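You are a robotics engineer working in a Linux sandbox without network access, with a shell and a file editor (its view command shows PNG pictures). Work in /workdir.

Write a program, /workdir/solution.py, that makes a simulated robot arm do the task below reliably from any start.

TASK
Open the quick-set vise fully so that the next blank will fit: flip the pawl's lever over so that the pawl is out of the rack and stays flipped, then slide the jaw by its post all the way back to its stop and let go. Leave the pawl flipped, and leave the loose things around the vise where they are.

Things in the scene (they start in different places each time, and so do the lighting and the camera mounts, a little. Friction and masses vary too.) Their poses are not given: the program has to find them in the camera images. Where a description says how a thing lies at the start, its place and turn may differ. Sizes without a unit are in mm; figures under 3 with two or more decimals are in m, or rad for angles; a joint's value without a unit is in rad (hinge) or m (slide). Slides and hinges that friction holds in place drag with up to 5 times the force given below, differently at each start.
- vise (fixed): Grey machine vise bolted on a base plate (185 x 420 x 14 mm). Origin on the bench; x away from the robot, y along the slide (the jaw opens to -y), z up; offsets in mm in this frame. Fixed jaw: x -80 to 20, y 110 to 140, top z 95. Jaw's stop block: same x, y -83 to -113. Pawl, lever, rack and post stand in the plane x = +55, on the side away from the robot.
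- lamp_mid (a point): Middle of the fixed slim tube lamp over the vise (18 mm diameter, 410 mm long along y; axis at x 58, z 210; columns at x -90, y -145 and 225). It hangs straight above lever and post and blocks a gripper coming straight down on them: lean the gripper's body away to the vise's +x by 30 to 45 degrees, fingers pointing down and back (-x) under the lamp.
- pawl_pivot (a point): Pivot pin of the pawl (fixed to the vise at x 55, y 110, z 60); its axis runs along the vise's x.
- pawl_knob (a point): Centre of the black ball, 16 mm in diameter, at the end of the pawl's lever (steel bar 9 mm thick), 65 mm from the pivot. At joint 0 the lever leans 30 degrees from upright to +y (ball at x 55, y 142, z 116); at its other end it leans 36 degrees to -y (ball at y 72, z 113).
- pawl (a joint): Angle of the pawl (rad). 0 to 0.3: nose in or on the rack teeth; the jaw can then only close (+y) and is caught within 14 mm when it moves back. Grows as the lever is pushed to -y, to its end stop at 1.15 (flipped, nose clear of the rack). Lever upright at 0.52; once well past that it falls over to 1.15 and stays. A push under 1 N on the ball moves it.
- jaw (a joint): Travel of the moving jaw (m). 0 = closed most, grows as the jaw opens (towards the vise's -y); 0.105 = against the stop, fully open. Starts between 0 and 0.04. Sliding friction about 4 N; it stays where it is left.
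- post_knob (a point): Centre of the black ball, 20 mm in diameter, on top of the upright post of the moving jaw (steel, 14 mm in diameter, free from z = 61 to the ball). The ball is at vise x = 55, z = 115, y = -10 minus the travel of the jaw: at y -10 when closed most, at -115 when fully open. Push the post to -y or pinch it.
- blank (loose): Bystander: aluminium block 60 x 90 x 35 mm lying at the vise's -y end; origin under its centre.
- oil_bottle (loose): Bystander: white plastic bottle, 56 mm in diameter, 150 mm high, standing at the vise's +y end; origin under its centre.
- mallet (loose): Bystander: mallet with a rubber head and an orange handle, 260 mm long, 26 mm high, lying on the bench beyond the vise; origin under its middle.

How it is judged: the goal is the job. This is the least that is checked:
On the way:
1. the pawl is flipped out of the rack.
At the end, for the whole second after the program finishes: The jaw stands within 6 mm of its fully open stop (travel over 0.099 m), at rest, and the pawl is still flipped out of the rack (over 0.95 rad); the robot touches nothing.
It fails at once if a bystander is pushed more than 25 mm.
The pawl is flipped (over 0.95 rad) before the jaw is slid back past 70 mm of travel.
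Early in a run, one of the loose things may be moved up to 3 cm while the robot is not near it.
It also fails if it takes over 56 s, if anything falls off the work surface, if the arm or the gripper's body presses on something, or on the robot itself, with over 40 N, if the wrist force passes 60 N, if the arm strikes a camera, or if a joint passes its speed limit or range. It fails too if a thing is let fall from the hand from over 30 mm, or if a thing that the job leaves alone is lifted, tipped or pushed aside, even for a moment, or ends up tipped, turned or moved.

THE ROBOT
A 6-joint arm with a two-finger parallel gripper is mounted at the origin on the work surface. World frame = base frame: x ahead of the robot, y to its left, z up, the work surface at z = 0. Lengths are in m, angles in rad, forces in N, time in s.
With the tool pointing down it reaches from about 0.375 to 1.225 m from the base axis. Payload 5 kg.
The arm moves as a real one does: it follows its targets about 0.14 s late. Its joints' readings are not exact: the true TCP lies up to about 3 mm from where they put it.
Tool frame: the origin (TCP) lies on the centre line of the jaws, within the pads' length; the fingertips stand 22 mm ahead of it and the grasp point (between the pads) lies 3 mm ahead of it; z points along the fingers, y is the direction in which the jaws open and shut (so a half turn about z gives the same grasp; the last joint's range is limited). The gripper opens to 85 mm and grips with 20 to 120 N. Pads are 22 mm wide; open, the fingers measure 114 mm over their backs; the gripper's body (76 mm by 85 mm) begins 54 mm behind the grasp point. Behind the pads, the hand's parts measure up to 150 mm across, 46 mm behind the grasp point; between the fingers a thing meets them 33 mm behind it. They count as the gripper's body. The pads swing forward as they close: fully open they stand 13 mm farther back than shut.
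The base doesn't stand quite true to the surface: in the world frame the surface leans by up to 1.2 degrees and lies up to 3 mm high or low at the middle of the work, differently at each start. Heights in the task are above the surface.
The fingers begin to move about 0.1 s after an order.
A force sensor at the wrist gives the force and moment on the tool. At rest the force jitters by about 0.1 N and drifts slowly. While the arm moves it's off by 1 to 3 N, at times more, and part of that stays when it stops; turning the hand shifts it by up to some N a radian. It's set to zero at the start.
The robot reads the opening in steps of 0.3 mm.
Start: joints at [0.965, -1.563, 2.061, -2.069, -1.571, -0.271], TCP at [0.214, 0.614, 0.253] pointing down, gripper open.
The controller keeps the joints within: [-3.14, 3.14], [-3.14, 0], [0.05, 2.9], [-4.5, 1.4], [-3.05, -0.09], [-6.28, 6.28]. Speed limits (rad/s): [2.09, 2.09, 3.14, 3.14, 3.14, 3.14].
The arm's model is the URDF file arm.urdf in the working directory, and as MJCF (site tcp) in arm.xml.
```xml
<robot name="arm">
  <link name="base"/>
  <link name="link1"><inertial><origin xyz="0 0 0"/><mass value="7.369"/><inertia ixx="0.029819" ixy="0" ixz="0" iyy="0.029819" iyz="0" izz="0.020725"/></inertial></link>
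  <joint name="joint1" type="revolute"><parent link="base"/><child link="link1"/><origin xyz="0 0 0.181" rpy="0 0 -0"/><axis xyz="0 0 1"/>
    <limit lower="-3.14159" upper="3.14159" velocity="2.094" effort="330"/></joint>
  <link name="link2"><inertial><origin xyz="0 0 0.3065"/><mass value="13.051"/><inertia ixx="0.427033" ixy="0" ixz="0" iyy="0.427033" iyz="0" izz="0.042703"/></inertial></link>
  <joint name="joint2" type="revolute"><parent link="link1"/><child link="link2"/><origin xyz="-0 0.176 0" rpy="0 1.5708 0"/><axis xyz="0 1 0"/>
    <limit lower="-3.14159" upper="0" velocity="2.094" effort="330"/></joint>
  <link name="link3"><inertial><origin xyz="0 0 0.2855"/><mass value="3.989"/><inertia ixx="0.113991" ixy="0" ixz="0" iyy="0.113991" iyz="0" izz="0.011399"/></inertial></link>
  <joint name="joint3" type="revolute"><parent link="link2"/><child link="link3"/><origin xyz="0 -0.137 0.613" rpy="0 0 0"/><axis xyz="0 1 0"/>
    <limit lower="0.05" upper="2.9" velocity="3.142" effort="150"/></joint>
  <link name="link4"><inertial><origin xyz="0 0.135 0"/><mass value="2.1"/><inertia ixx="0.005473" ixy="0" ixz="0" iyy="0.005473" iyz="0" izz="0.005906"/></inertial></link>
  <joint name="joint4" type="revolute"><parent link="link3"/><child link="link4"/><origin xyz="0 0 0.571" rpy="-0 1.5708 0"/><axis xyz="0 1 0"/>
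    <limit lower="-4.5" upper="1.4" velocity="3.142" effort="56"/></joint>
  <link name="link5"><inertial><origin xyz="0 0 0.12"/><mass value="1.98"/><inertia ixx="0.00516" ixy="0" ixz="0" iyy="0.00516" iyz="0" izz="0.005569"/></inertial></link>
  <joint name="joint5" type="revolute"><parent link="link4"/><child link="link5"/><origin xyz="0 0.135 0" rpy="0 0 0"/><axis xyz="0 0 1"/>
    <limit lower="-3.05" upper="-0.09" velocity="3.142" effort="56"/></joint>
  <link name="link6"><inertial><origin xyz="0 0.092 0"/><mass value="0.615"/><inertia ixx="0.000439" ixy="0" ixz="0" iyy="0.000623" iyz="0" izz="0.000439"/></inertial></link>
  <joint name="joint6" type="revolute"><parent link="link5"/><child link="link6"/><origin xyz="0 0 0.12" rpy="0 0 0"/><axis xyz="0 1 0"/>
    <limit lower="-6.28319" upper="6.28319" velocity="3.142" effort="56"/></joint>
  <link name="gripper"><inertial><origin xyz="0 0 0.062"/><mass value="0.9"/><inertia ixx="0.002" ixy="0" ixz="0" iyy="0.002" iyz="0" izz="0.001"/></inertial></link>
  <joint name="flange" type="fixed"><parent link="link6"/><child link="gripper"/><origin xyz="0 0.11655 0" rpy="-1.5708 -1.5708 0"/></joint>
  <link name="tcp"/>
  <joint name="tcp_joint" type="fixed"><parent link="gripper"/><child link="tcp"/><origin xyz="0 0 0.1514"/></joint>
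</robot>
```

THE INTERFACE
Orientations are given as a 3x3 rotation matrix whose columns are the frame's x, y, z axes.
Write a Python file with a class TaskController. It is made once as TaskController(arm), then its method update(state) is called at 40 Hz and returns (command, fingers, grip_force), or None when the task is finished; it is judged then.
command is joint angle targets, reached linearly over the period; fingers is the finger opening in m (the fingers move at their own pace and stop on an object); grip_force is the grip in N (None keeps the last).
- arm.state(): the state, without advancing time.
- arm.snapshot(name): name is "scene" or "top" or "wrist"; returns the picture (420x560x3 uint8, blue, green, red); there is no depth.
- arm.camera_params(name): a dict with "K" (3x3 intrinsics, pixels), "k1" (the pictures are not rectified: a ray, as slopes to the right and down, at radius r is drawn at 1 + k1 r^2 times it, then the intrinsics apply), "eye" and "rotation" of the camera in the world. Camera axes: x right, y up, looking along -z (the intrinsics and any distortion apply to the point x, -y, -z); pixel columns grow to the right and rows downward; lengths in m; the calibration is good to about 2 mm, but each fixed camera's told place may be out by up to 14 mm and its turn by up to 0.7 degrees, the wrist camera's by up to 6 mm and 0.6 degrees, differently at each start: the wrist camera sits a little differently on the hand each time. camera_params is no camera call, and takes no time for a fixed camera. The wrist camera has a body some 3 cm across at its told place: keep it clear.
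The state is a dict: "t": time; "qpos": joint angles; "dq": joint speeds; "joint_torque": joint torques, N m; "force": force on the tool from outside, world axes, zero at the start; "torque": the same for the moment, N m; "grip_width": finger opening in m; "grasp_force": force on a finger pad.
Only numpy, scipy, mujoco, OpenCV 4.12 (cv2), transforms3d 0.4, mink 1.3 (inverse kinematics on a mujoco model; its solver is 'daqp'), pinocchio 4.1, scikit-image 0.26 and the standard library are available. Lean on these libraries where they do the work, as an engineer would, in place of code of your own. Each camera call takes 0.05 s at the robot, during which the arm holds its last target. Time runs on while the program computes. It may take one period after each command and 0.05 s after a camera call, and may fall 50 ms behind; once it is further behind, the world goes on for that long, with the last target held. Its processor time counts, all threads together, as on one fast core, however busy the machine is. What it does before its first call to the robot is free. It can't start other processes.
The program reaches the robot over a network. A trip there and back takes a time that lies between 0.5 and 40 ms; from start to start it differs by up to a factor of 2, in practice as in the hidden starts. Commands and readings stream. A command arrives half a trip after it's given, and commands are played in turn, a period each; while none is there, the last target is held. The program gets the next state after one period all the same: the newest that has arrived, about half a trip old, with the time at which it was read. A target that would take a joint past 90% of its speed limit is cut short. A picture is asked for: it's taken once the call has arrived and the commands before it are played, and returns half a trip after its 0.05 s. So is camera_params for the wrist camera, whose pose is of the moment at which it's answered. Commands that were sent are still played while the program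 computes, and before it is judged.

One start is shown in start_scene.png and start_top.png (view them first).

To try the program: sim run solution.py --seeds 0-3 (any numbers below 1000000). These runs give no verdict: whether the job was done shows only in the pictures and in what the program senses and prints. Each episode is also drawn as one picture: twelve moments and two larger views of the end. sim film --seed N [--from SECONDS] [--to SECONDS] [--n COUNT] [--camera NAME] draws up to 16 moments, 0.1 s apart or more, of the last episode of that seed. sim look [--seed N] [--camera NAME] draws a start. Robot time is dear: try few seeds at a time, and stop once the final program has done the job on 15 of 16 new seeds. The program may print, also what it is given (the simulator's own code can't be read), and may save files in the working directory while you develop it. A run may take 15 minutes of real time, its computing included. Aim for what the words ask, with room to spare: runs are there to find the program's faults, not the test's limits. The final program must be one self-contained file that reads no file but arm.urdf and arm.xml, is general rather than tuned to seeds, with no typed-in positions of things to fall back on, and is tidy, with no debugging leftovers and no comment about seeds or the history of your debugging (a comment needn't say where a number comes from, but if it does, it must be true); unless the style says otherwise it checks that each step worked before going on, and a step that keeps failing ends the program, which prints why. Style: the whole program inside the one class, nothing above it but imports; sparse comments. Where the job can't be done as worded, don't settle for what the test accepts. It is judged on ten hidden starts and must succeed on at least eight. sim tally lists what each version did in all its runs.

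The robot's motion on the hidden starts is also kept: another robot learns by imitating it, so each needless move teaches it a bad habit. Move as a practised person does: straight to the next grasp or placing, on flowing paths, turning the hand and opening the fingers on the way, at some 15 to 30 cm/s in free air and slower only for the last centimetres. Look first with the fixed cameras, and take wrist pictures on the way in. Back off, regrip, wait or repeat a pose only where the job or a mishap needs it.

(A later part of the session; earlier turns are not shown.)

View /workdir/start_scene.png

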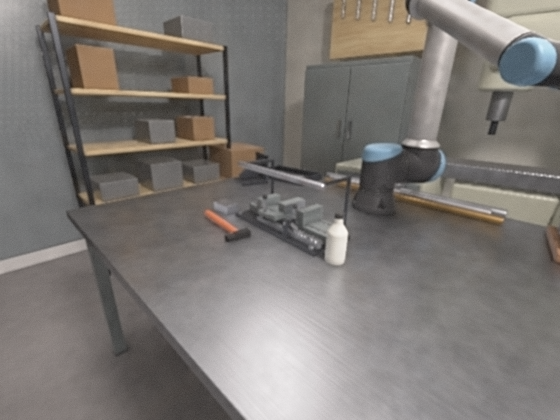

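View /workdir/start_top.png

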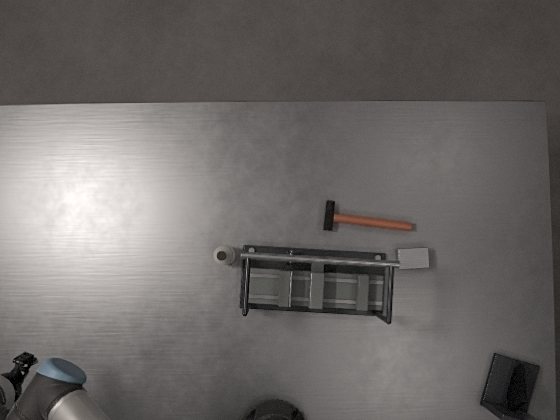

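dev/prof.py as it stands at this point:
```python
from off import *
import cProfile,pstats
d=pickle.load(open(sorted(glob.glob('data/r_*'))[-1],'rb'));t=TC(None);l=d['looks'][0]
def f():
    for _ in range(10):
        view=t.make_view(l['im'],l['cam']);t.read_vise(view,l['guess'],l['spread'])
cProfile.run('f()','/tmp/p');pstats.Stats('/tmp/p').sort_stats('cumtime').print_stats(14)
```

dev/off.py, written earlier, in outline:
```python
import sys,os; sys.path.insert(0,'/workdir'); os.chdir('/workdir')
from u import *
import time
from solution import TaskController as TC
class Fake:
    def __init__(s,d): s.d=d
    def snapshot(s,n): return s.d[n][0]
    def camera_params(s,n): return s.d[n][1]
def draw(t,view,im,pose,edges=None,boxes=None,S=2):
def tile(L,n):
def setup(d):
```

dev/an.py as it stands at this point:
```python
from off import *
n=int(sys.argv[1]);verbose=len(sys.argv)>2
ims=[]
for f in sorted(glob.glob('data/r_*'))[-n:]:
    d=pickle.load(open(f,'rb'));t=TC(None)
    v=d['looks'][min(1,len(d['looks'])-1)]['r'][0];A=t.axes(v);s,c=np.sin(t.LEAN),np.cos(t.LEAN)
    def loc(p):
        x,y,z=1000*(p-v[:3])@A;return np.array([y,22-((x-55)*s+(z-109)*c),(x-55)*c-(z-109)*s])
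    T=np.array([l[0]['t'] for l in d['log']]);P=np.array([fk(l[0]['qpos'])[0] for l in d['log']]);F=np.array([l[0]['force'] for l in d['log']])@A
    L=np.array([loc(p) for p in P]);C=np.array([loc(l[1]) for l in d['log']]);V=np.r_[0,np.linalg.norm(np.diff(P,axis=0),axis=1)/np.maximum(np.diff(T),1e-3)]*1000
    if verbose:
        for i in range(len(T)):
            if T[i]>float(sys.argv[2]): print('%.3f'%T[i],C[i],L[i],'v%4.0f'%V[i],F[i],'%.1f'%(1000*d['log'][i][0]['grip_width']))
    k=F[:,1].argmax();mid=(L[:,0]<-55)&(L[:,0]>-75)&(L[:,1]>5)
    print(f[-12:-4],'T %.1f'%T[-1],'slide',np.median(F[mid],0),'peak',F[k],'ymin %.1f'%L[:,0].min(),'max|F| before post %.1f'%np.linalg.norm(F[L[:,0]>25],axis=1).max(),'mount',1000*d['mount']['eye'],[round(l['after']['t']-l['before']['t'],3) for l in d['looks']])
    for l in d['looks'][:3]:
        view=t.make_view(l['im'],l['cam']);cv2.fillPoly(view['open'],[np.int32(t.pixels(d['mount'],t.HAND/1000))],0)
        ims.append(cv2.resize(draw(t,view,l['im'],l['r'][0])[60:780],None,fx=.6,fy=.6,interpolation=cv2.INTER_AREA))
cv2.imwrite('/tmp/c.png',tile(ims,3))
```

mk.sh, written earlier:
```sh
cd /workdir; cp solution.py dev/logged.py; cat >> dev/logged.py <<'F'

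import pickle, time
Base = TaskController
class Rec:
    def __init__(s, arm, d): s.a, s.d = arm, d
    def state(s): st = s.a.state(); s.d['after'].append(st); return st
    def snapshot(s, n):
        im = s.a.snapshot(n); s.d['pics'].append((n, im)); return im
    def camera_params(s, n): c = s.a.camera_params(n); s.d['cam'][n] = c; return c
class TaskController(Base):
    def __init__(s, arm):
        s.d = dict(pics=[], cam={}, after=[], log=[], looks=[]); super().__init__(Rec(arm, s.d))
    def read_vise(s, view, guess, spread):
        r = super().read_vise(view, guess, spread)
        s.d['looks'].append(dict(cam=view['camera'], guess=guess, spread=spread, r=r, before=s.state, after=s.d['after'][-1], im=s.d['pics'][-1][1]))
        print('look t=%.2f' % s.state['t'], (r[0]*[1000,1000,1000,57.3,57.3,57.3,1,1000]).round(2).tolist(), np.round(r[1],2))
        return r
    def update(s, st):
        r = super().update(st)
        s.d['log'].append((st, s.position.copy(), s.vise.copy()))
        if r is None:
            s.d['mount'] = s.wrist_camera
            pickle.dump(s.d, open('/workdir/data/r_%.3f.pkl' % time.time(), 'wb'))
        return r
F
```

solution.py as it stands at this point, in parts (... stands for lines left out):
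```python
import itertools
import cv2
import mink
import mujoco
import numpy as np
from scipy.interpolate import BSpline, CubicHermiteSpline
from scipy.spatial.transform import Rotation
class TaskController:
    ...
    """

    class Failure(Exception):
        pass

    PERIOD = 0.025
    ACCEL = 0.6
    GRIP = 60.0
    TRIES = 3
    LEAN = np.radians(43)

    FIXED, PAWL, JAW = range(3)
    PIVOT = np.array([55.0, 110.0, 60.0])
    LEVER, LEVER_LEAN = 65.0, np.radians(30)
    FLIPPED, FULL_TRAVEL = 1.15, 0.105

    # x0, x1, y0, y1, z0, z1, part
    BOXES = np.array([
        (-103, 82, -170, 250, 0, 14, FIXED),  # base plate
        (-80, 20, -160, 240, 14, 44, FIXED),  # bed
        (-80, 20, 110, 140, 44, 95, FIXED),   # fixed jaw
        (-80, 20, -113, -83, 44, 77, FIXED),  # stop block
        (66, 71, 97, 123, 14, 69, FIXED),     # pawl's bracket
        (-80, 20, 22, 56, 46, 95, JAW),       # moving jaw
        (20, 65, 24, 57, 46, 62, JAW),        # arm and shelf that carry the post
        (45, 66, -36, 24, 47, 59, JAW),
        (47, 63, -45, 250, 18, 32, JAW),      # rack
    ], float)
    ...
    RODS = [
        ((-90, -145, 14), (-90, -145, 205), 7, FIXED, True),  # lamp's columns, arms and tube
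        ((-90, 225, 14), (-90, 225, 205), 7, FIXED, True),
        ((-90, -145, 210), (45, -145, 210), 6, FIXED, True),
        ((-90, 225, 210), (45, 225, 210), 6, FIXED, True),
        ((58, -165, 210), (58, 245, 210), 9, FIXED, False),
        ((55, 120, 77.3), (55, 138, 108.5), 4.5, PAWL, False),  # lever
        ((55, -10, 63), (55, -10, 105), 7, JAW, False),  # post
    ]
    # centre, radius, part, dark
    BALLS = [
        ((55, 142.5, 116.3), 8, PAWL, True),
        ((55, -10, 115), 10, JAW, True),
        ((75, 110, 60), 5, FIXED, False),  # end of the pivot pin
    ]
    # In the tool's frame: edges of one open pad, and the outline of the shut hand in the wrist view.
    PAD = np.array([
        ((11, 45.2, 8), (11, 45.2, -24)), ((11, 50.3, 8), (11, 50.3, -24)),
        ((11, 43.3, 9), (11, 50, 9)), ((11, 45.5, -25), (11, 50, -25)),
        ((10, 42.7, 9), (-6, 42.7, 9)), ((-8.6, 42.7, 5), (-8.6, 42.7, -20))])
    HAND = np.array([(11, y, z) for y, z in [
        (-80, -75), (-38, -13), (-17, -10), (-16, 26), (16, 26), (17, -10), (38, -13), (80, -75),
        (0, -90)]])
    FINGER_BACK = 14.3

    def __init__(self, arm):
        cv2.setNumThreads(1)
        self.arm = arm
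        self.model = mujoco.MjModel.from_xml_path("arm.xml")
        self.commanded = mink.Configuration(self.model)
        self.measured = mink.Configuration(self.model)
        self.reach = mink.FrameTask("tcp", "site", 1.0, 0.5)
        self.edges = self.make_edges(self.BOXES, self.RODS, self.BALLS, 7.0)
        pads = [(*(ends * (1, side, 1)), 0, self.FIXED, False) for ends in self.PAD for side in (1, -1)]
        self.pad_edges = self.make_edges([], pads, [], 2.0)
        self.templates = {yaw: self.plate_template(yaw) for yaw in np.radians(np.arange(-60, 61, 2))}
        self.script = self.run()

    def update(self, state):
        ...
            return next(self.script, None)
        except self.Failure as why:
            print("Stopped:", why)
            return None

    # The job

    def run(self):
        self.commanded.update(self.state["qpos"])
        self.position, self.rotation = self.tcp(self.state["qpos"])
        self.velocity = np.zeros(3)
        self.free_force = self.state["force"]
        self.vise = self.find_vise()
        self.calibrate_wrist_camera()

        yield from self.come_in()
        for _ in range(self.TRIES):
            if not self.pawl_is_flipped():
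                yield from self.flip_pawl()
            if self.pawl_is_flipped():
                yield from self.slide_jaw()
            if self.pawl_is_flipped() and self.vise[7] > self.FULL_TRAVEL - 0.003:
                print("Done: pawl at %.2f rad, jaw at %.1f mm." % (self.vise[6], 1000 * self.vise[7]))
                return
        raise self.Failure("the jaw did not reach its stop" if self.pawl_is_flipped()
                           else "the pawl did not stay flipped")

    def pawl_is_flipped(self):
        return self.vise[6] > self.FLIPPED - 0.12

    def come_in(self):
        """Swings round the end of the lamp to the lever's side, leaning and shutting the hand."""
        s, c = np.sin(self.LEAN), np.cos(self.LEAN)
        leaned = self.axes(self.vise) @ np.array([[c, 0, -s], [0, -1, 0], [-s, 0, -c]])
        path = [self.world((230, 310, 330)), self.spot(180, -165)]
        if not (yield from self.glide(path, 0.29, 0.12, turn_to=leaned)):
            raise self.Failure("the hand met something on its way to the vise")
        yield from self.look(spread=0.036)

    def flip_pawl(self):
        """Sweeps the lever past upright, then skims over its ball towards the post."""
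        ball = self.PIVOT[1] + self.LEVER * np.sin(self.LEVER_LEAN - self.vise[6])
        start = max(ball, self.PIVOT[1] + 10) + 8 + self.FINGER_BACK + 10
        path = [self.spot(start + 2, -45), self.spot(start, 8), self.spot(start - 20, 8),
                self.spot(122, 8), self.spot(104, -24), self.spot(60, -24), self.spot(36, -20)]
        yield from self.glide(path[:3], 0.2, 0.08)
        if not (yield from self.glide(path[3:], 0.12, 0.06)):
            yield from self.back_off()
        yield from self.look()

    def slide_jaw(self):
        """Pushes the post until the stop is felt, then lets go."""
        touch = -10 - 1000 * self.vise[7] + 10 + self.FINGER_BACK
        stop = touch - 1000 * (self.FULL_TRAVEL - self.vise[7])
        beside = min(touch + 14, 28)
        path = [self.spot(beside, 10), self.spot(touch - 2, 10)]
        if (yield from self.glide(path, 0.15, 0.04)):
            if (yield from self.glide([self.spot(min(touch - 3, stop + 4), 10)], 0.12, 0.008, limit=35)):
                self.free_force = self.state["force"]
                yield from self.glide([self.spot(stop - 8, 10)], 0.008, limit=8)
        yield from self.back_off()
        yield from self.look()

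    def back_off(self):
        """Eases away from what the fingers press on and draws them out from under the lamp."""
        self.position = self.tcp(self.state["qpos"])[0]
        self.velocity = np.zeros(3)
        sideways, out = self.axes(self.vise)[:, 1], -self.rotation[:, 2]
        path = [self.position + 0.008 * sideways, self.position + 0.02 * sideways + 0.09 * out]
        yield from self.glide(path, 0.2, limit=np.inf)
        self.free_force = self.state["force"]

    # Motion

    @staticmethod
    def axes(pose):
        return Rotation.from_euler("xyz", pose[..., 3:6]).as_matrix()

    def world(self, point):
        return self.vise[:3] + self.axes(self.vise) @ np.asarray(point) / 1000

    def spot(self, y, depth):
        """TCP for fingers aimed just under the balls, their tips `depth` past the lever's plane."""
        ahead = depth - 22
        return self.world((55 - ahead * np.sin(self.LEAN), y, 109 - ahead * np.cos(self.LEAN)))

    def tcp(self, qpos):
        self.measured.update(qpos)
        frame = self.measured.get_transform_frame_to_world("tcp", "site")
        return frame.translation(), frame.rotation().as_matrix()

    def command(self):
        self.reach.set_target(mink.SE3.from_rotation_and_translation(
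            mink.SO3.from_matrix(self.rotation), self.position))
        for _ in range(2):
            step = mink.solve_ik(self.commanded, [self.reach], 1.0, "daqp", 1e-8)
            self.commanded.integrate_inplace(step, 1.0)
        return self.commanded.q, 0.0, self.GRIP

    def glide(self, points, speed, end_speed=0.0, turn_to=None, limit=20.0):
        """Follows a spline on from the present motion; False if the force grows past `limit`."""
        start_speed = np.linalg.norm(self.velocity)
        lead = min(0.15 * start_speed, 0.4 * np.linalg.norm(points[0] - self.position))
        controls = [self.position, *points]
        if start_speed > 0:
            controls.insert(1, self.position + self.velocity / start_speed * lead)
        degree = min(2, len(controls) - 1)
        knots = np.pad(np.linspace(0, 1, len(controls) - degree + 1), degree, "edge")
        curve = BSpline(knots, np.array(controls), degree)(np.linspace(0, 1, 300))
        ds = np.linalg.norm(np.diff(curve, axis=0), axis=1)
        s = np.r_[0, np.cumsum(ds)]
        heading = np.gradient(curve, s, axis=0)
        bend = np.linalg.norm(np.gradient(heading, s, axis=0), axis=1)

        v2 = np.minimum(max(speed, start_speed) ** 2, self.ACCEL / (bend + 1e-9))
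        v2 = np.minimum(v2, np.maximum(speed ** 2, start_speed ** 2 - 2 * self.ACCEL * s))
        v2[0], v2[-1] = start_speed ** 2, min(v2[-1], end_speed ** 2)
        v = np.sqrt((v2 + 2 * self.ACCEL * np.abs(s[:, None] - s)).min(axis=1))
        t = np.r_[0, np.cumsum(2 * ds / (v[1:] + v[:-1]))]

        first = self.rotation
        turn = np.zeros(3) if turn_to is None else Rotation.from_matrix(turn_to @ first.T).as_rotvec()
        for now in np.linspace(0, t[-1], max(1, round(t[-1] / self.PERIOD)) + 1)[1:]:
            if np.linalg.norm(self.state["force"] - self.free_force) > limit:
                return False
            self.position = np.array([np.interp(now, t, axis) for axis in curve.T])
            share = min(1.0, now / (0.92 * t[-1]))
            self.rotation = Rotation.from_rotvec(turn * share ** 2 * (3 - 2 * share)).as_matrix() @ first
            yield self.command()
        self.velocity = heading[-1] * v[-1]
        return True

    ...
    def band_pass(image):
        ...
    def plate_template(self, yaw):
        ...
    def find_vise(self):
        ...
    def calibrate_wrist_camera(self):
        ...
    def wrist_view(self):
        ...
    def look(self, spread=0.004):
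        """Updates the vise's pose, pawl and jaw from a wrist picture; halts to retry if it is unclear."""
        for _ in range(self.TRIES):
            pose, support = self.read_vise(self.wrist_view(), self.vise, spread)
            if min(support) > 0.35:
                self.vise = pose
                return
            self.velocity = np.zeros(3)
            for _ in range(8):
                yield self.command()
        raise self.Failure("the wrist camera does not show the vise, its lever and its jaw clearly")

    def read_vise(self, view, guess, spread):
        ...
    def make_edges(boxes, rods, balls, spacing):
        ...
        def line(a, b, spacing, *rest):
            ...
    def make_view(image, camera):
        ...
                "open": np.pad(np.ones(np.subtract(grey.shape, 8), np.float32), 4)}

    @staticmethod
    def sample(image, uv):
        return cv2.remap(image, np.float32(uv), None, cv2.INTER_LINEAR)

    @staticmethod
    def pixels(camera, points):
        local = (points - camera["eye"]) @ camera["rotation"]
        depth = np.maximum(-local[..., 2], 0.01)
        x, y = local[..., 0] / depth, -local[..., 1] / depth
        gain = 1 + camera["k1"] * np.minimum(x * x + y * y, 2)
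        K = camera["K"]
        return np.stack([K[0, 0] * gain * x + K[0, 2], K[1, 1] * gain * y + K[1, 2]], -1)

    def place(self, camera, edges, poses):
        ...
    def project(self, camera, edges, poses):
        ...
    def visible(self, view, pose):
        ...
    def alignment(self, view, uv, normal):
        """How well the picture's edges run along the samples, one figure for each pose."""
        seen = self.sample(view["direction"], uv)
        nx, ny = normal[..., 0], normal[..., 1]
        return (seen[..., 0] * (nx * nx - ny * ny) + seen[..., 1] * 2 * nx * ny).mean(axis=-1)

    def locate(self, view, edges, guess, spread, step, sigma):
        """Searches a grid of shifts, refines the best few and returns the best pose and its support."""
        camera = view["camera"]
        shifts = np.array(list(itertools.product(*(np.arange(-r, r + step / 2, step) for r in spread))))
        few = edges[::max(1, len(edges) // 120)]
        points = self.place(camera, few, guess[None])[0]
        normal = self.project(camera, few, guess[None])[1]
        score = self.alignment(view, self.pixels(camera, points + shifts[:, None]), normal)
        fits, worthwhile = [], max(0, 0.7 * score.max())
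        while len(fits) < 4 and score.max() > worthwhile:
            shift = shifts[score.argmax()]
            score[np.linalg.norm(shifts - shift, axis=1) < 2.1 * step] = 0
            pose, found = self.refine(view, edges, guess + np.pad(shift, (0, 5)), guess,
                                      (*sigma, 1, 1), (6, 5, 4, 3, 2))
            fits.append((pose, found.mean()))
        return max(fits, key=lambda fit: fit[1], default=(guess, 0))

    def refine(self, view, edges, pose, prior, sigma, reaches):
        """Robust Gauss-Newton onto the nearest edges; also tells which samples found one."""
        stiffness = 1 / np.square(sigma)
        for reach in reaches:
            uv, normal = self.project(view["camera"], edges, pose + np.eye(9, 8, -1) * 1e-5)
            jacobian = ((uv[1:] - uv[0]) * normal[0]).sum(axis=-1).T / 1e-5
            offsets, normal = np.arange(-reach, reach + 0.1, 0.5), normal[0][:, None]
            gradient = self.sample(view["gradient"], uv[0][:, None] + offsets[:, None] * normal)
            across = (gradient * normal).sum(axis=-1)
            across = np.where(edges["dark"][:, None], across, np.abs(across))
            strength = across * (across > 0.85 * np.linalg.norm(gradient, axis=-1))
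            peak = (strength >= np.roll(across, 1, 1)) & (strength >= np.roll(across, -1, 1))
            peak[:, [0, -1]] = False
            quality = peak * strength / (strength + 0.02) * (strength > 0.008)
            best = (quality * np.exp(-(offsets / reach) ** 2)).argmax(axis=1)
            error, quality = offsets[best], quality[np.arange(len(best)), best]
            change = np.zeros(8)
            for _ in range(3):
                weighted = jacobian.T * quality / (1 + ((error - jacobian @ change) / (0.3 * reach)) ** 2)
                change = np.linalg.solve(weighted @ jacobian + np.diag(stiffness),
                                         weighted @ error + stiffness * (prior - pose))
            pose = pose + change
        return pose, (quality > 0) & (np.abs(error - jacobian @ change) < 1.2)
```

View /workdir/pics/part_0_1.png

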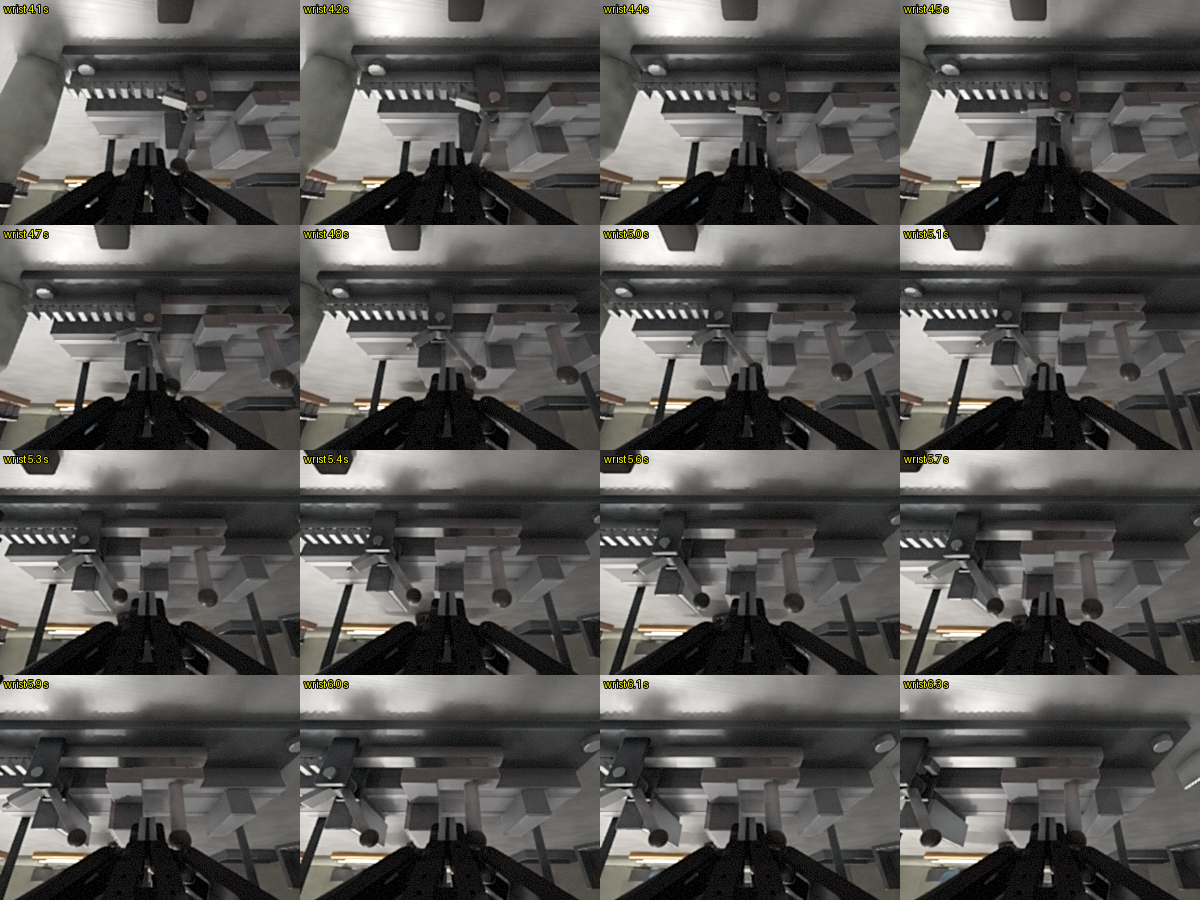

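```bash
cd /workdir; python3 - <<'E'
s=open('solution.py').read()
def rep(a,b):
    global s
    assert s.count(a)==1,a
    s=s.replace(a,b)
a=s.index("    # The job");b=s.index("    # Motion")
s=s[:a]+'''    # The job

    def run(self):
        self.commanded.update(self.state["qpos"])
        self.position, self.rotation = self.tcp(self.state["qpos"])
        self.vise = self.find_vise()
        self.calibrate_wrist_camera()

        yield from self.come_in()
        for attempt in range(self.TRIES):
            if not self.pawl_is_flipped():
                yield from self.flip_pawl(attempt)
            if self.pawl_is_flipped():
                yield from self.slide_jaw(attempt)
            if self.pawl_is_flipped() and self.vise[7] > self.FULL_TRAVEL - 0.003:
                print("Done: pawl at %.2f rad, jaw at %.1f mm." % (self.vise[6], 1000 * self.vise[7]))
                return
        raise self.Failure("the jaw did not reach its stop" if self.pawl_is_flipped()
                           else "the pawl did not stay flipped")

    def pawl_is_flipped(self):
        return self.vise[6] > self.FLIPPED - 0.12

    def post_contact(self, travel):
        """The y of the fingers when their side meets the post's ball."""
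        return self.POST_Y + self.POST_BALL + self.FINGER_SIDE - 1000 * travel

    def come_in(self):
        """Swings round the end of the lamp to the lever's side, leaning and shutting the hand."""
        s, c = np.sin(self.LEAN), np.cos(self.LEAN)
        leaned = self.axes(self.vise) @ np.array([[c, 0, -s], [0, -1, 0], [-s, 0, -c]])
        path = [self.world((230, 310, 330)), self.spot(180, -160)]
        if not (yield from self.guarded(self.glide(path, 0.29, 0.15, turn_to=leaned))):
            raise self.Failure("the hand met something on its way to the vise")
        yield from self.look(spread=0.036)

    def flip_pawl(self, attempt):
        """Sweeps the lever past upright, then skims over its ball towards the post."""
        ball = self.PIVOT[1] + self.LEVER * np.sin(self.LEVER_LEAN - self.vise[6])
        start = max(ball, self.PIVOT[1] + 10) + self.LEVER_BALL + self.FINGER_SIDE + 10
        end = max(20, self.post_contact(self.vise[7]) + 18)
        way_in = [self.spot(start + 2, -45), self.spot(start, 8), self.spot(start - 20, 8)]
        sweep = [self.spot(117 - 7 * attempt, 8), self.spot(101, -24), self.spot(50, -24), self.spot(end, -16)]
        motion = itertools.chain(self.glide(way_in, 0.24, 0.09), self.glide(sweep, 0.15, 0.08))
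        if not (yield from self.guarded(motion)):
            yield from self.back_off()
        yield from self.look()

    def slide_jaw(self, attempt):
        """Pushes the post until the stop is felt, then lets go."""
        touch, stop = self.post_contact(self.vise[7]), self.post_contact(self.FULL_TRAVEL)
        beside = min(touch + 14, 26)
        way_in = [self.spot(beside, 10), self.spot(touch + 1, 10)]
        if np.linalg.norm(way_in[0] - self.position) > 0.06:
            way_in.insert(0, self.spot(beside, -40))
        if (yield from self.guarded(self.glide(way_in, 0.15, 0.04 if touch > stop + 15 else self.CREEP))):
            jam = 30.0
            felt = yield from self.push(min(touch, stop + 2.5), 0.12, jam)
            if max(felt) <= jam:
                self.drag = max(self.drag, np.median(felt))
                yield from self.push(stop - 8, self.CREEP, self.drag + 3.5 + 2 * attempt)
        yield from self.back_off()
        yield from self.look()

    def push(self, y, speed, limit):
        """Pushes along the slide, giving way across it; returns the forces felt along the slide."""
        along, felt = self.axes(self.vise)[:, 1], []
        for command in self.glide([self.spot(y, 10)], speed, self.CREEP):
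            felt.append(self.state["force"] @ along)
            if felt[-1] > limit:
                break
            across = self.state["force"] - felt[-1] * along
            self.give = (self.give + self.COMPLIANCE * self.PERIOD * across).clip(-0.002, 0.002)
            yield command
        return felt

    def back_off(self):
        """Eases away from what the fingers press on and draws them out from under the lamp."""
        away, out = self.axes(self.vise)[:, 1], -self.rotation[:, 2]
        self.position = self.tcp(self.state["qpos"])[0] + 0.001 * away
        self.velocity, self.give = 0.03 * away, np.zeros(3)
        yield from self.glide([self.position + 0.01 * away, self.position + 0.025 * away + 0.09 * out], 0.2)

'''+s[b:]
rep('''    GRIP = 60.0
''','''    CREEP = 0.01
    COMPLIANCE = 1.5e-4  # m/s per N
    BUMP = 15.0
    GRIP = 60.0
''')
rep('''    LEVER, LEVER_LEAN = 65.0, np.radians(30)
''','''    LEVER, LEVER_LEAN, LEVER_BALL = 65.0, np.radians(30), 8.0
    POST_Y, POST_BALL = -10.0, 10.0
''')
rep("((55, 142.5, 116.3), 8, PAWL, True)","((55, 142.5, 116.3), LEVER_BALL, PAWL, True)")
rep("((55, -10, 115), 10, JAW, True)","((55, POST_Y, 115), POST_BALL, JAW, True)")
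rep("((55, -10, 63), (55, -10, 105), 7","((55, POST_Y, 63), (55, POST_Y, 105), 7")
rep("FINGER_BACK = 14.3","FINGER_SIDE = 13.0")
rep('''        self.script = self.run()''','''        self.velocity, self.give, self.drag = np.zeros(3), np.zeros(3), 4.0
        self.script = self.run()''')
rep("from_matrix(self.rotation), self.position))","from_matrix(self.rotation), self.position + self.give))")
rep('''    def glide(self, points, speed, end_speed=0.0, turn_to=None, limit=20.0):
        """Follows a spline on from the present motion; False if the force grows past `limit`."""
''','''    def guarded(self, motion):
        """Plays a motion meant to meet no resistance; False if it is cut short by a bump."""
        for command in motion:
            if np.linalg.norm(self.state["force"]) > self.BUMP:
                return False
            yield command
        return True

    def glide(self, points, speed, end_speed=0.0, turn_to=None):
        """Commands along a spline that carries on from the present motion."""
''')
rep('''            if np.linalg.norm(self.state["force"] - self.free_force) > limit:
                return False
''','')
rep('''        self.velocity = heading[-1] * v[-1]
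        return True
''','''        self.velocity = heading[-1] * v[-1]
''')
rep('''        v2 = np.minimum(max(speed, start_speed) ** 2, self.ACCEL / (bend + 1e-9))
        v2 = np.minimum(v2, np.maximum(speed ** 2, start_speed ** 2 - 2 * self.ACCEL * s))
''','''        v2 = np.minimum(speed ** 2, self.ACCEL / (bend + 1e-9))
''')
rep('''; halts to retry if it is unclear."""
        for _ in range(self.TRIES):
''','''; steps back if it is unclear."""
        for attempt in range(self.TRIES):
            if attempt:
                self.velocity = np.zeros(3)
                yield from self.glide([self.position - 0.025 * self.rotation[:, 2]], 0.15)
''')
rep('''            self.velocity = np.zeros(3)
            for _ in range(8):
                yield self.command()
''','')
# faster fitting
rep('''        local = (points - camera["eye"]) @ camera["rotation"]
        depth = np.maximum(-local[..., 2], 0.01)
        x, y = local[..., 0] / depth, -local[..., 1] / depth
        gain = 1 + camera["k1"] * np.minimum(x * x + y * y, 2)
        K = camera["K"]
        return np.stack([K[0, 0] * gain * x + K[0, 2], K[1, 1] * gain * y + K[1, 2]], -1)
''','''        """Projects world points, each moved by each of `shifts` if these are given."""
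        local = np.moveaxis((points - camera["eye"]) @ camera["rotation"], -1, 0)
        if shifts is not None:
            local = np.float32(local) + np.float32(shifts @ camera["rotation"]).T[..., None]
        depth = np.maximum(-local[2], 0.01)
        x, y = local[0] / depth, -local[1] / depth
        gain = 1 + float(camera["k1"]) * np.minimum(x * x + y * y, 2)
        (fx, _, cx), (_, fy, cy), _ = camera["K"].tolist()
        return np.stack([fx * gain * x + cx, fy * gain * y + cy], -1)
''')
rep("def pixels(camera, points):","def pixels(camera, points, shifts=None):")
rep("self.pixels(camera, points + shifts[:, None])","self.pixels(camera, points, shifts)")
rep('''        nx, ny = normal[..., 0], normal[..., 1]
''','''        nx, ny = np.float32(normal[..., 0]), np.float32(normal[..., 1])
''')
rep('''        for reach in reaches:
            uv, normal = self.project(view["camera"], edges, pose + np.eye(9, 8, -1) * 1e-5)
            jacobian = ((uv[1:] - uv[0]) * normal[0]).sum(axis=-1).T / 1e-5
            offsets, normal = np.arange(-reach, reach + 0.1, 0.5), normal[0][:, None]
            gradient = self.sample(view["gradient"], uv[0][:, None] + offsets[:, None] * normal)
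            across = (gradient * normal).sum(axis=-1)
            across = np.where(edges["dark"][:, None], across, np.abs(across))
            strength = across * (across > 0.85 * np.linalg.norm(gradient, axis=-1))
''','''        uv, normal = self.project(view["camera"], edges, pose + np.eye(9, 8, -1) * 1e-5)
        jacobian = ((uv[1:] - uv[0]) * normal[0]).sum(axis=-1).T / 1e-5
        for reach in reaches:
            uv, normal = (a[0][:, None] for a in self.project(view["camera"], edges, pose[None]))
            offsets = np.arange(-reach, reach + 0.1, 0.5)
            gx, gy = cv2.split(self.sample(view["gradient"], uv + offsets[:, None] * normal))
            across = gx * normal[..., 0] + gy * normal[..., 1]
            across = np.where(edges["dark"][:, None], across, np.abs(across))
            strength = across * (across > 0.85 * np.hypot(gx, gy))
''')
rep("while len(fits) < 4","while len(fits) < 3")
open('solution.py','w').write(s)
E
cd dev; python3 prof.py | tail -16 | cut -c1-110; python3 off.py | tail -15
cat > basin.py <<'E'
from off import *
rng=np.random.default_rng(0)
for f in sorted(glob.glob('data/r_*'))[-int(sys.argv[1]):]:
    d=pickle.load(open(f,'rb'));t=TC(None);row=[]
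    for k,l in enumerate(d['looks'][:3]):
        view=t.make_view(l['im'],l['cam']);cv2.fillPoly(view['open'],[np.int32(t.pixels(d['mount'],t.HAND/1000))],0)
        ref=l['r'][0];E=[];S=[];t0=time.process_time()
        for _ in range(20):
            g=ref.copy()
            if k==0: g[:2]+=rng.uniform(-.034,.034,2);g[2]=ref[2]+rng.uniform(-.009,.009);g[3:5]=0;g[5]+=rng.uniform(-.02,.02);g[6:]=.15,.02
            else: g=l['guess'].copy();g[:3]+=rng.uniform(-.003,.003,3)
            p,s=t.read_vise(view,g,l['spread'])
            w=lambda q:q[:3]+t.axes(q)@[.055,.11-.11*k,.115]
            E.append([1000*np.linalg.norm(w(p)-w(ref)),100*abs(p[6]-ref[6]),1000*abs(p[7]-ref[7])]);S.append(s)
        row.append('%s %s %.0fms'%(np.max(E,0),np.round(100*np.min(S,0)),(time.process_time()-t0)*50))
    print(*row,sep=' | ')
E
python3 basin.py 1
```

```text
        1    0.000    0.000    0.533    0.533 {built-in method builtins.exec}
        1    0.000    0.000    0.533    0.533 <string>:1(<module>)
        1    0.000    0.000    0.533    0.533 /workdir/dev/prof.py:4(f)
       10    0.002    0.000    0.493    0.049 /workdir/solution.py:318(read_vise)
       10    0.003    0.000    0.291    0.029 /workdir/solution.py:432(locate)
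       40    0.057    0.001    0.212    0.005 /workdir/solution.py:449(refine)
      250    0.011    0.000    0.150    0.001 /workdir/solution.py:404(project)
      530    0.091    0.000    0.110    0.000 /workdir/solution.py:377(pixels)
      280    0.048    0.000    0.107    0.000 /workdir/solution.py:389(place)
       20    0.011    0.001    0.095    0.005 /workdir/solution.py:412(visible)
     1480    0.095    0.000    0.095    0.000 {method 'reduce' of 'numpy.ufunc' objects}
      230    0.001    0.000    0.052    0.000 /workdir/solution.py:373(sample)
      230    0.051    0.000    0.051    0.000 {remap}
       30    0.010    0.000    0.043    0.001 /workdir/solution.py:426(alignment)


[450.5 -14.8   0.2   0.   -0.1 -11.3  15.   20. ] 0.70 [-1.6  0.5 -5.1  0.1] 0.88 0.080 0.024
     [447.9   0.6  -5.8   0.4  -0.7 -12.   17.8  10.7] [66.4 84.1 73.3] 0.042
     [446.6   0.2  -6.6   0.4  -0.4 -11.9  19.3  11.9] [66.5 62.2 60.6] 0.044
     [448.9   0.6  -6.2   0.2  -0.4 -11.7  20.9  11.7] [62.4 70.5 58.4] 0.034
     [450.    0.6  -7.    0.5  -0.7 -12.  105.3  11.2] [68.4 16.7 55.4] 0.037
[ 534.1 -142.7    1.6   -0.1    0.1  -26.6   15.    20. ] 0.60 [-2.2  2.  -6.9 -0.2] 0.94 0.088 0.024
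     [ 533.2 -130.     3.7   -0.5    0.8  -27.3   18.     1.4] [67.9 75.  59.8] 0.046
     [ 533.4 -130.8    3.6   -0.6    0.9  -27.1   19.     1.3] [65.4 80.6 56.2] 0.044
     [ 534.  -129.     2.1   -0.2    1.2  -27.3   21.3    2.2] [53.4 63.6 55.5] 0.042
     [ 537.1 -130.2    3.6    0.3    1.   -27.3  107.     3.4] [70.5  6.7 61.1] 0.040
[552.2  10.9   2.6  -0.1   0.1   7.9  15.   20. ] 0.70 [-4.5 -3.8 -3.7 -0.2] 0.97 0.091 0.026
     [556.7  -6.8   1.1  -0.4   0.9   7.4  16.2   5. ] [66.9 75.  64.8] 0.048
     [556.4  -7.3   0.6  -0.4   1.1   7.4  17.2   5.5] [60.4 81.8 67.8] 0.041
     [558.2  -6.8   0.6  -0.3   1.1   7.3  17.8   4.8] [65.2 59.1 55.4] 0.045
     [560.1  -5.4   0.3  -0.7   0.9   7.9  21.9   7.6] [55.5 23.3 53.8] 0.050
[8.8 9.8 4.6] [56. 39. 37.] 39ms | [0.1 0.2 0.1] [60. 67. 52.] 19ms | [ 2.3 21.5  0.8] [57. 20. 47.] 22ms
```

```bash
cd /workdir/dev; sed -i 's/^        row.append/        if len(sys.argv)>2:\n            for e,s_,g_ in zip(E,S,G):\n                if max(e[0],e[1]\/2,e[2])>1.5: print("  ",k,np.array(e),100*np.array(s_),*g_)\n        row.append/; s/E=\[\];S=\[\]/E=[];S=[];G=[]/; s/;S.append(s)/;S.append(s);G.append(((g-ref)*U,(p-ref)*U))/' basin.py; python3 basin.py 1 v
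```

```text
   0 [7.  9.2 4.4] [63.7 45.5 57.4] [ 24.3 -31.7   4.1   0.4  -1.   -0.7  -2.3  14.8] [ 5.   0.6  2.9  0.8 -1.3 -0.4 -9.2 -4.4]
   0 [2.9 0.3 0.9] [58.9 63.6 41.4] [ 7.8 -7.9  8.9  0.4 -1.   1.1 -2.3 14.8] [ 4.2  0.8  0.1 -0.1 -0.6  0.2  0.3 -0.9]
   0 [8.8 9.8 4.6] [55.9 38.6 37.1] [ -6.5 -20.5  -7.4   0.4  -1.    0.2  -2.3  14.8] [-0.1  0.3  3.4  1.1 -2.   0.2 -9.8 -4.6]
   2 [ 2.3 21.5  0.8] [57.3 20.5 60.4] [   0.2    1.4    3.3   -0.     0.    -0.    -0.9 -100.2] [  1.5   0.9   1.6   0.1   0.1  -0.  -21.5   0.8]
[8.8 9.8 4.6] [56. 39. 37.] 39ms | [0.1 0.2 0.1] [60. 67. 52.] 21ms | [ 2.3 21.5  0.8] [57. 20. 47.] 21ms
```

```bash
cd /workdir; bash dev/mk.sh; sim run dev/logged.py --seeds 2-6; cd dev; python3 an.py 5; python3 basin.py 6
```

View /tmp/c.png

```text
seed 2: ran (8.95 s)
  peaks (forces smoothed over 0.04 s; joint_speed as a share of its limit): {'wrist_N': 21.44, 'joint_speed': 0.24}
  printed:
    look t=2.78 [446.3, -81.07, -2.0, 0.08, -0.11, 4.42, 0.18, 37.85] [0.73 0.77 0.73]
    look t=4.98 [447.79, -80.71, -2.61, 0.11, -0.18, 4.41, 1.15, 37.92] [0.58 0.64 0.55]
    look t=7.56 [448.28, -79.07, -3.8, 0.1, -0.21, 4.4, 1.15, 104.81] [0.61 0.73 0.64]
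    Done: pawl at 1.15 rad, jaw at 104.8 mm.
seed 3: ran (9.35 s, 0.05 s of it while the program computed)
  peaks (forces smoothed over 0.04 s; joint_speed as a share of its limit): {'wrist_N': 15.99, 'joint_speed': 0.25}
  printed:
    look t=2.94 [447.23, 1.02, -5.88, 0.35, -0.56, -11.92, 0.19, 11.03] [0.68 0.82 0.73]
    look t=5.13 [449.52, -0.93, -6.21, 0.31, -0.64, -11.85, 1.14, 10.85] [0.58 0.68 0.61]
    look t=7.97 [450.39, 0.42, -6.54, 0.33, -0.69, -11.83, 1.15, 105.06] [0.63 0.75 0.63]
    Done: pawl at 1.15 rad, jaw at 105.1 mm.
seed 4: ran (9.14 s)
  peaks (forces smoothed over 0.04 s; joint_speed as a share of its limit): {'wrist_N': 16.47, 'joint_speed': 0.21}
  printed:
    look t=2.90 [594.57, 59.41, 4.36, -0.71, 0.72, 3.31, 0.19, 38.06] [0.73 0.84 0.57]
    look t=5.03 [594.72, 59.02, 2.21, -0.74, 0.72, 3.23, 1.15, 40.2] [0.46 0.86 0.52]
    look t=7.74 [596.73, 60.37, 1.55, -0.66, 0.72, 3.32, 1.15, 106.08] [0.59 0.66 0.57]
    Done: pawl at 1.15 rad, jaw at 106.1 mm.
seed 5: ran (9.34 s)
  peaks (forces smoothed over 0.04 s; joint_speed as a share of its limit): {'wrist_N': 21.47, 'joint_speed': 0.23}
  printed:
    look t=2.94 [548.2, -44.94, -0.08, 0.35, 0.01, 4.69, 0.18, 15.01] [0.72 0.7  0.72]
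    look t=5.10 [550.77, -46.85, -1.32, 0.47, -0.03, 4.74, 1.15, 14.53] [0.58 0.68 0.55]
    look t=7.97 [550.75, -45.29, -3.11, 0.38, -0.03, 4.72, 1.16, 105.12] [0.6  0.64 0.6 ]
    Done: pawl at 1.16 rad, jaw at 105.1 mm.
seed 6: ran (10.08 s)
  peaks (forces smoothed over 0.04 s; joint_speed as a share of its limit): {'wrist_N': 21.59, 'joint_speed': 0.25}
  printed:
    look t=3.70 [532.95, -131.03, 3.09, -0.52, 0.56, -27.14, 0.19, 1.54] [0.7  0.61 0.6 ]
    look t=5.81 [534.47, -133.23, 3.59, -0.56, 0.57, -27.1, 1.16, 1.07] [0.6  0.76 0.54]
    look t=8.69 [535.48, -129.88, 1.8, -0.54, 0.58, -27.06, 1.15, 106.07] [0.53 0.64 0.56]
    Done: pawl at 1.15 rad, jaw at 106.1 mm.
seed 2 drawn, picture: /workdir/pics/film_15_2.png
seed 3 drawn, picture: /workdir/pics/film_15_3.png
seed 4 drawn, picture: /workdir/pics/film_15_4.png
seed 5 drawn, picture: /workdir/pics/film_15_5.png
seed 6 drawn, picture: /workdir/pics/film_15_6.png
5 run
0792.014 T 8.0 slide [ 4.9  7.1 -2.5] peak [ 5.6 16.9 -0.3] ymin -92.6 max|F| before post 4.4 mount [  83.2   -2.5 -116.2] [0.067, 0.067, 0.067]
0792.898 T 8.0 slide [ 7.3 13.3 -3.4] peak [ 5.1 22.8  1.1] ymin -92.5 max|F| before post 4.1 mount [  79.7   -3.6 -121.8] [0.058, 0.067, 0.067]
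0793.167 T 7.7 slide [ 5.5  9.3 -2. ] peak [ 5.2 18.6  0. ] ymin -93.4 max|F| before post 3.8 mount [  82.9   -1.5 -123.5] [0.083, 0.083, 0.083]
0793.510 T 7.6 slide [ 5.3 13.2 -0.2] peak [ 6.1 21.9  0.3] ymin -91.8 max|F| before post 3.4 mount [  88.3   -3.1 -119.5] [0.075, 0.075, 0.083]
0802.290 T 8.7 slide [ 5.2 13.  -4. ] peak [ 4.7 22.2 -1.1] ymin -91.6 max|F| before post 4.1 mount [  83.8   -3.8 -114.5] [0.083, 0.083, 0.083]
[8.8 9.8 4.6] [56. 39. 37.] 39ms | [0.1 0.2 0.1] [60. 67. 52.] 19ms | [ 2.3 21.5  0.8] [57. 20. 47.] 21ms
[0.3 0.5 0.2] [67. 75. 72.] 39ms | [0.6 1.7 0.5] [54. 61. 58.] 19ms | [3.  2.2 2.3] [56. 57. 62.] 21ms
[0.2 0.3 0.1] [72. 68. 70.] 39ms | [0.6 1.5 0.6] [58. 59. 53.] 21ms | [0.3 0.6 0.2] [58. 57. 57.] 21ms
[0.2 0.2 0.9] [73. 82. 55.] 40ms | [3.6 1.2 2.6] [49. 66. 52.] 21ms | [0.5 0.5 0.2] [57. 64. 55.] 22ms
[0.2 0.3 0.1] [73. 75. 72.] 40ms | [0.9 0.6 0.9] [56. 61. 54.] 22ms | [0.7 1.1 0.2] [59. 68. 61.] 21ms
[0.7 0.6 0.3] [69. 59. 51.] 38ms | [0.4 0.5 0.2] [55. 76. 53.] 21ms | [7.6 5.  6.1] [46. 43. 54.] 22ms
```

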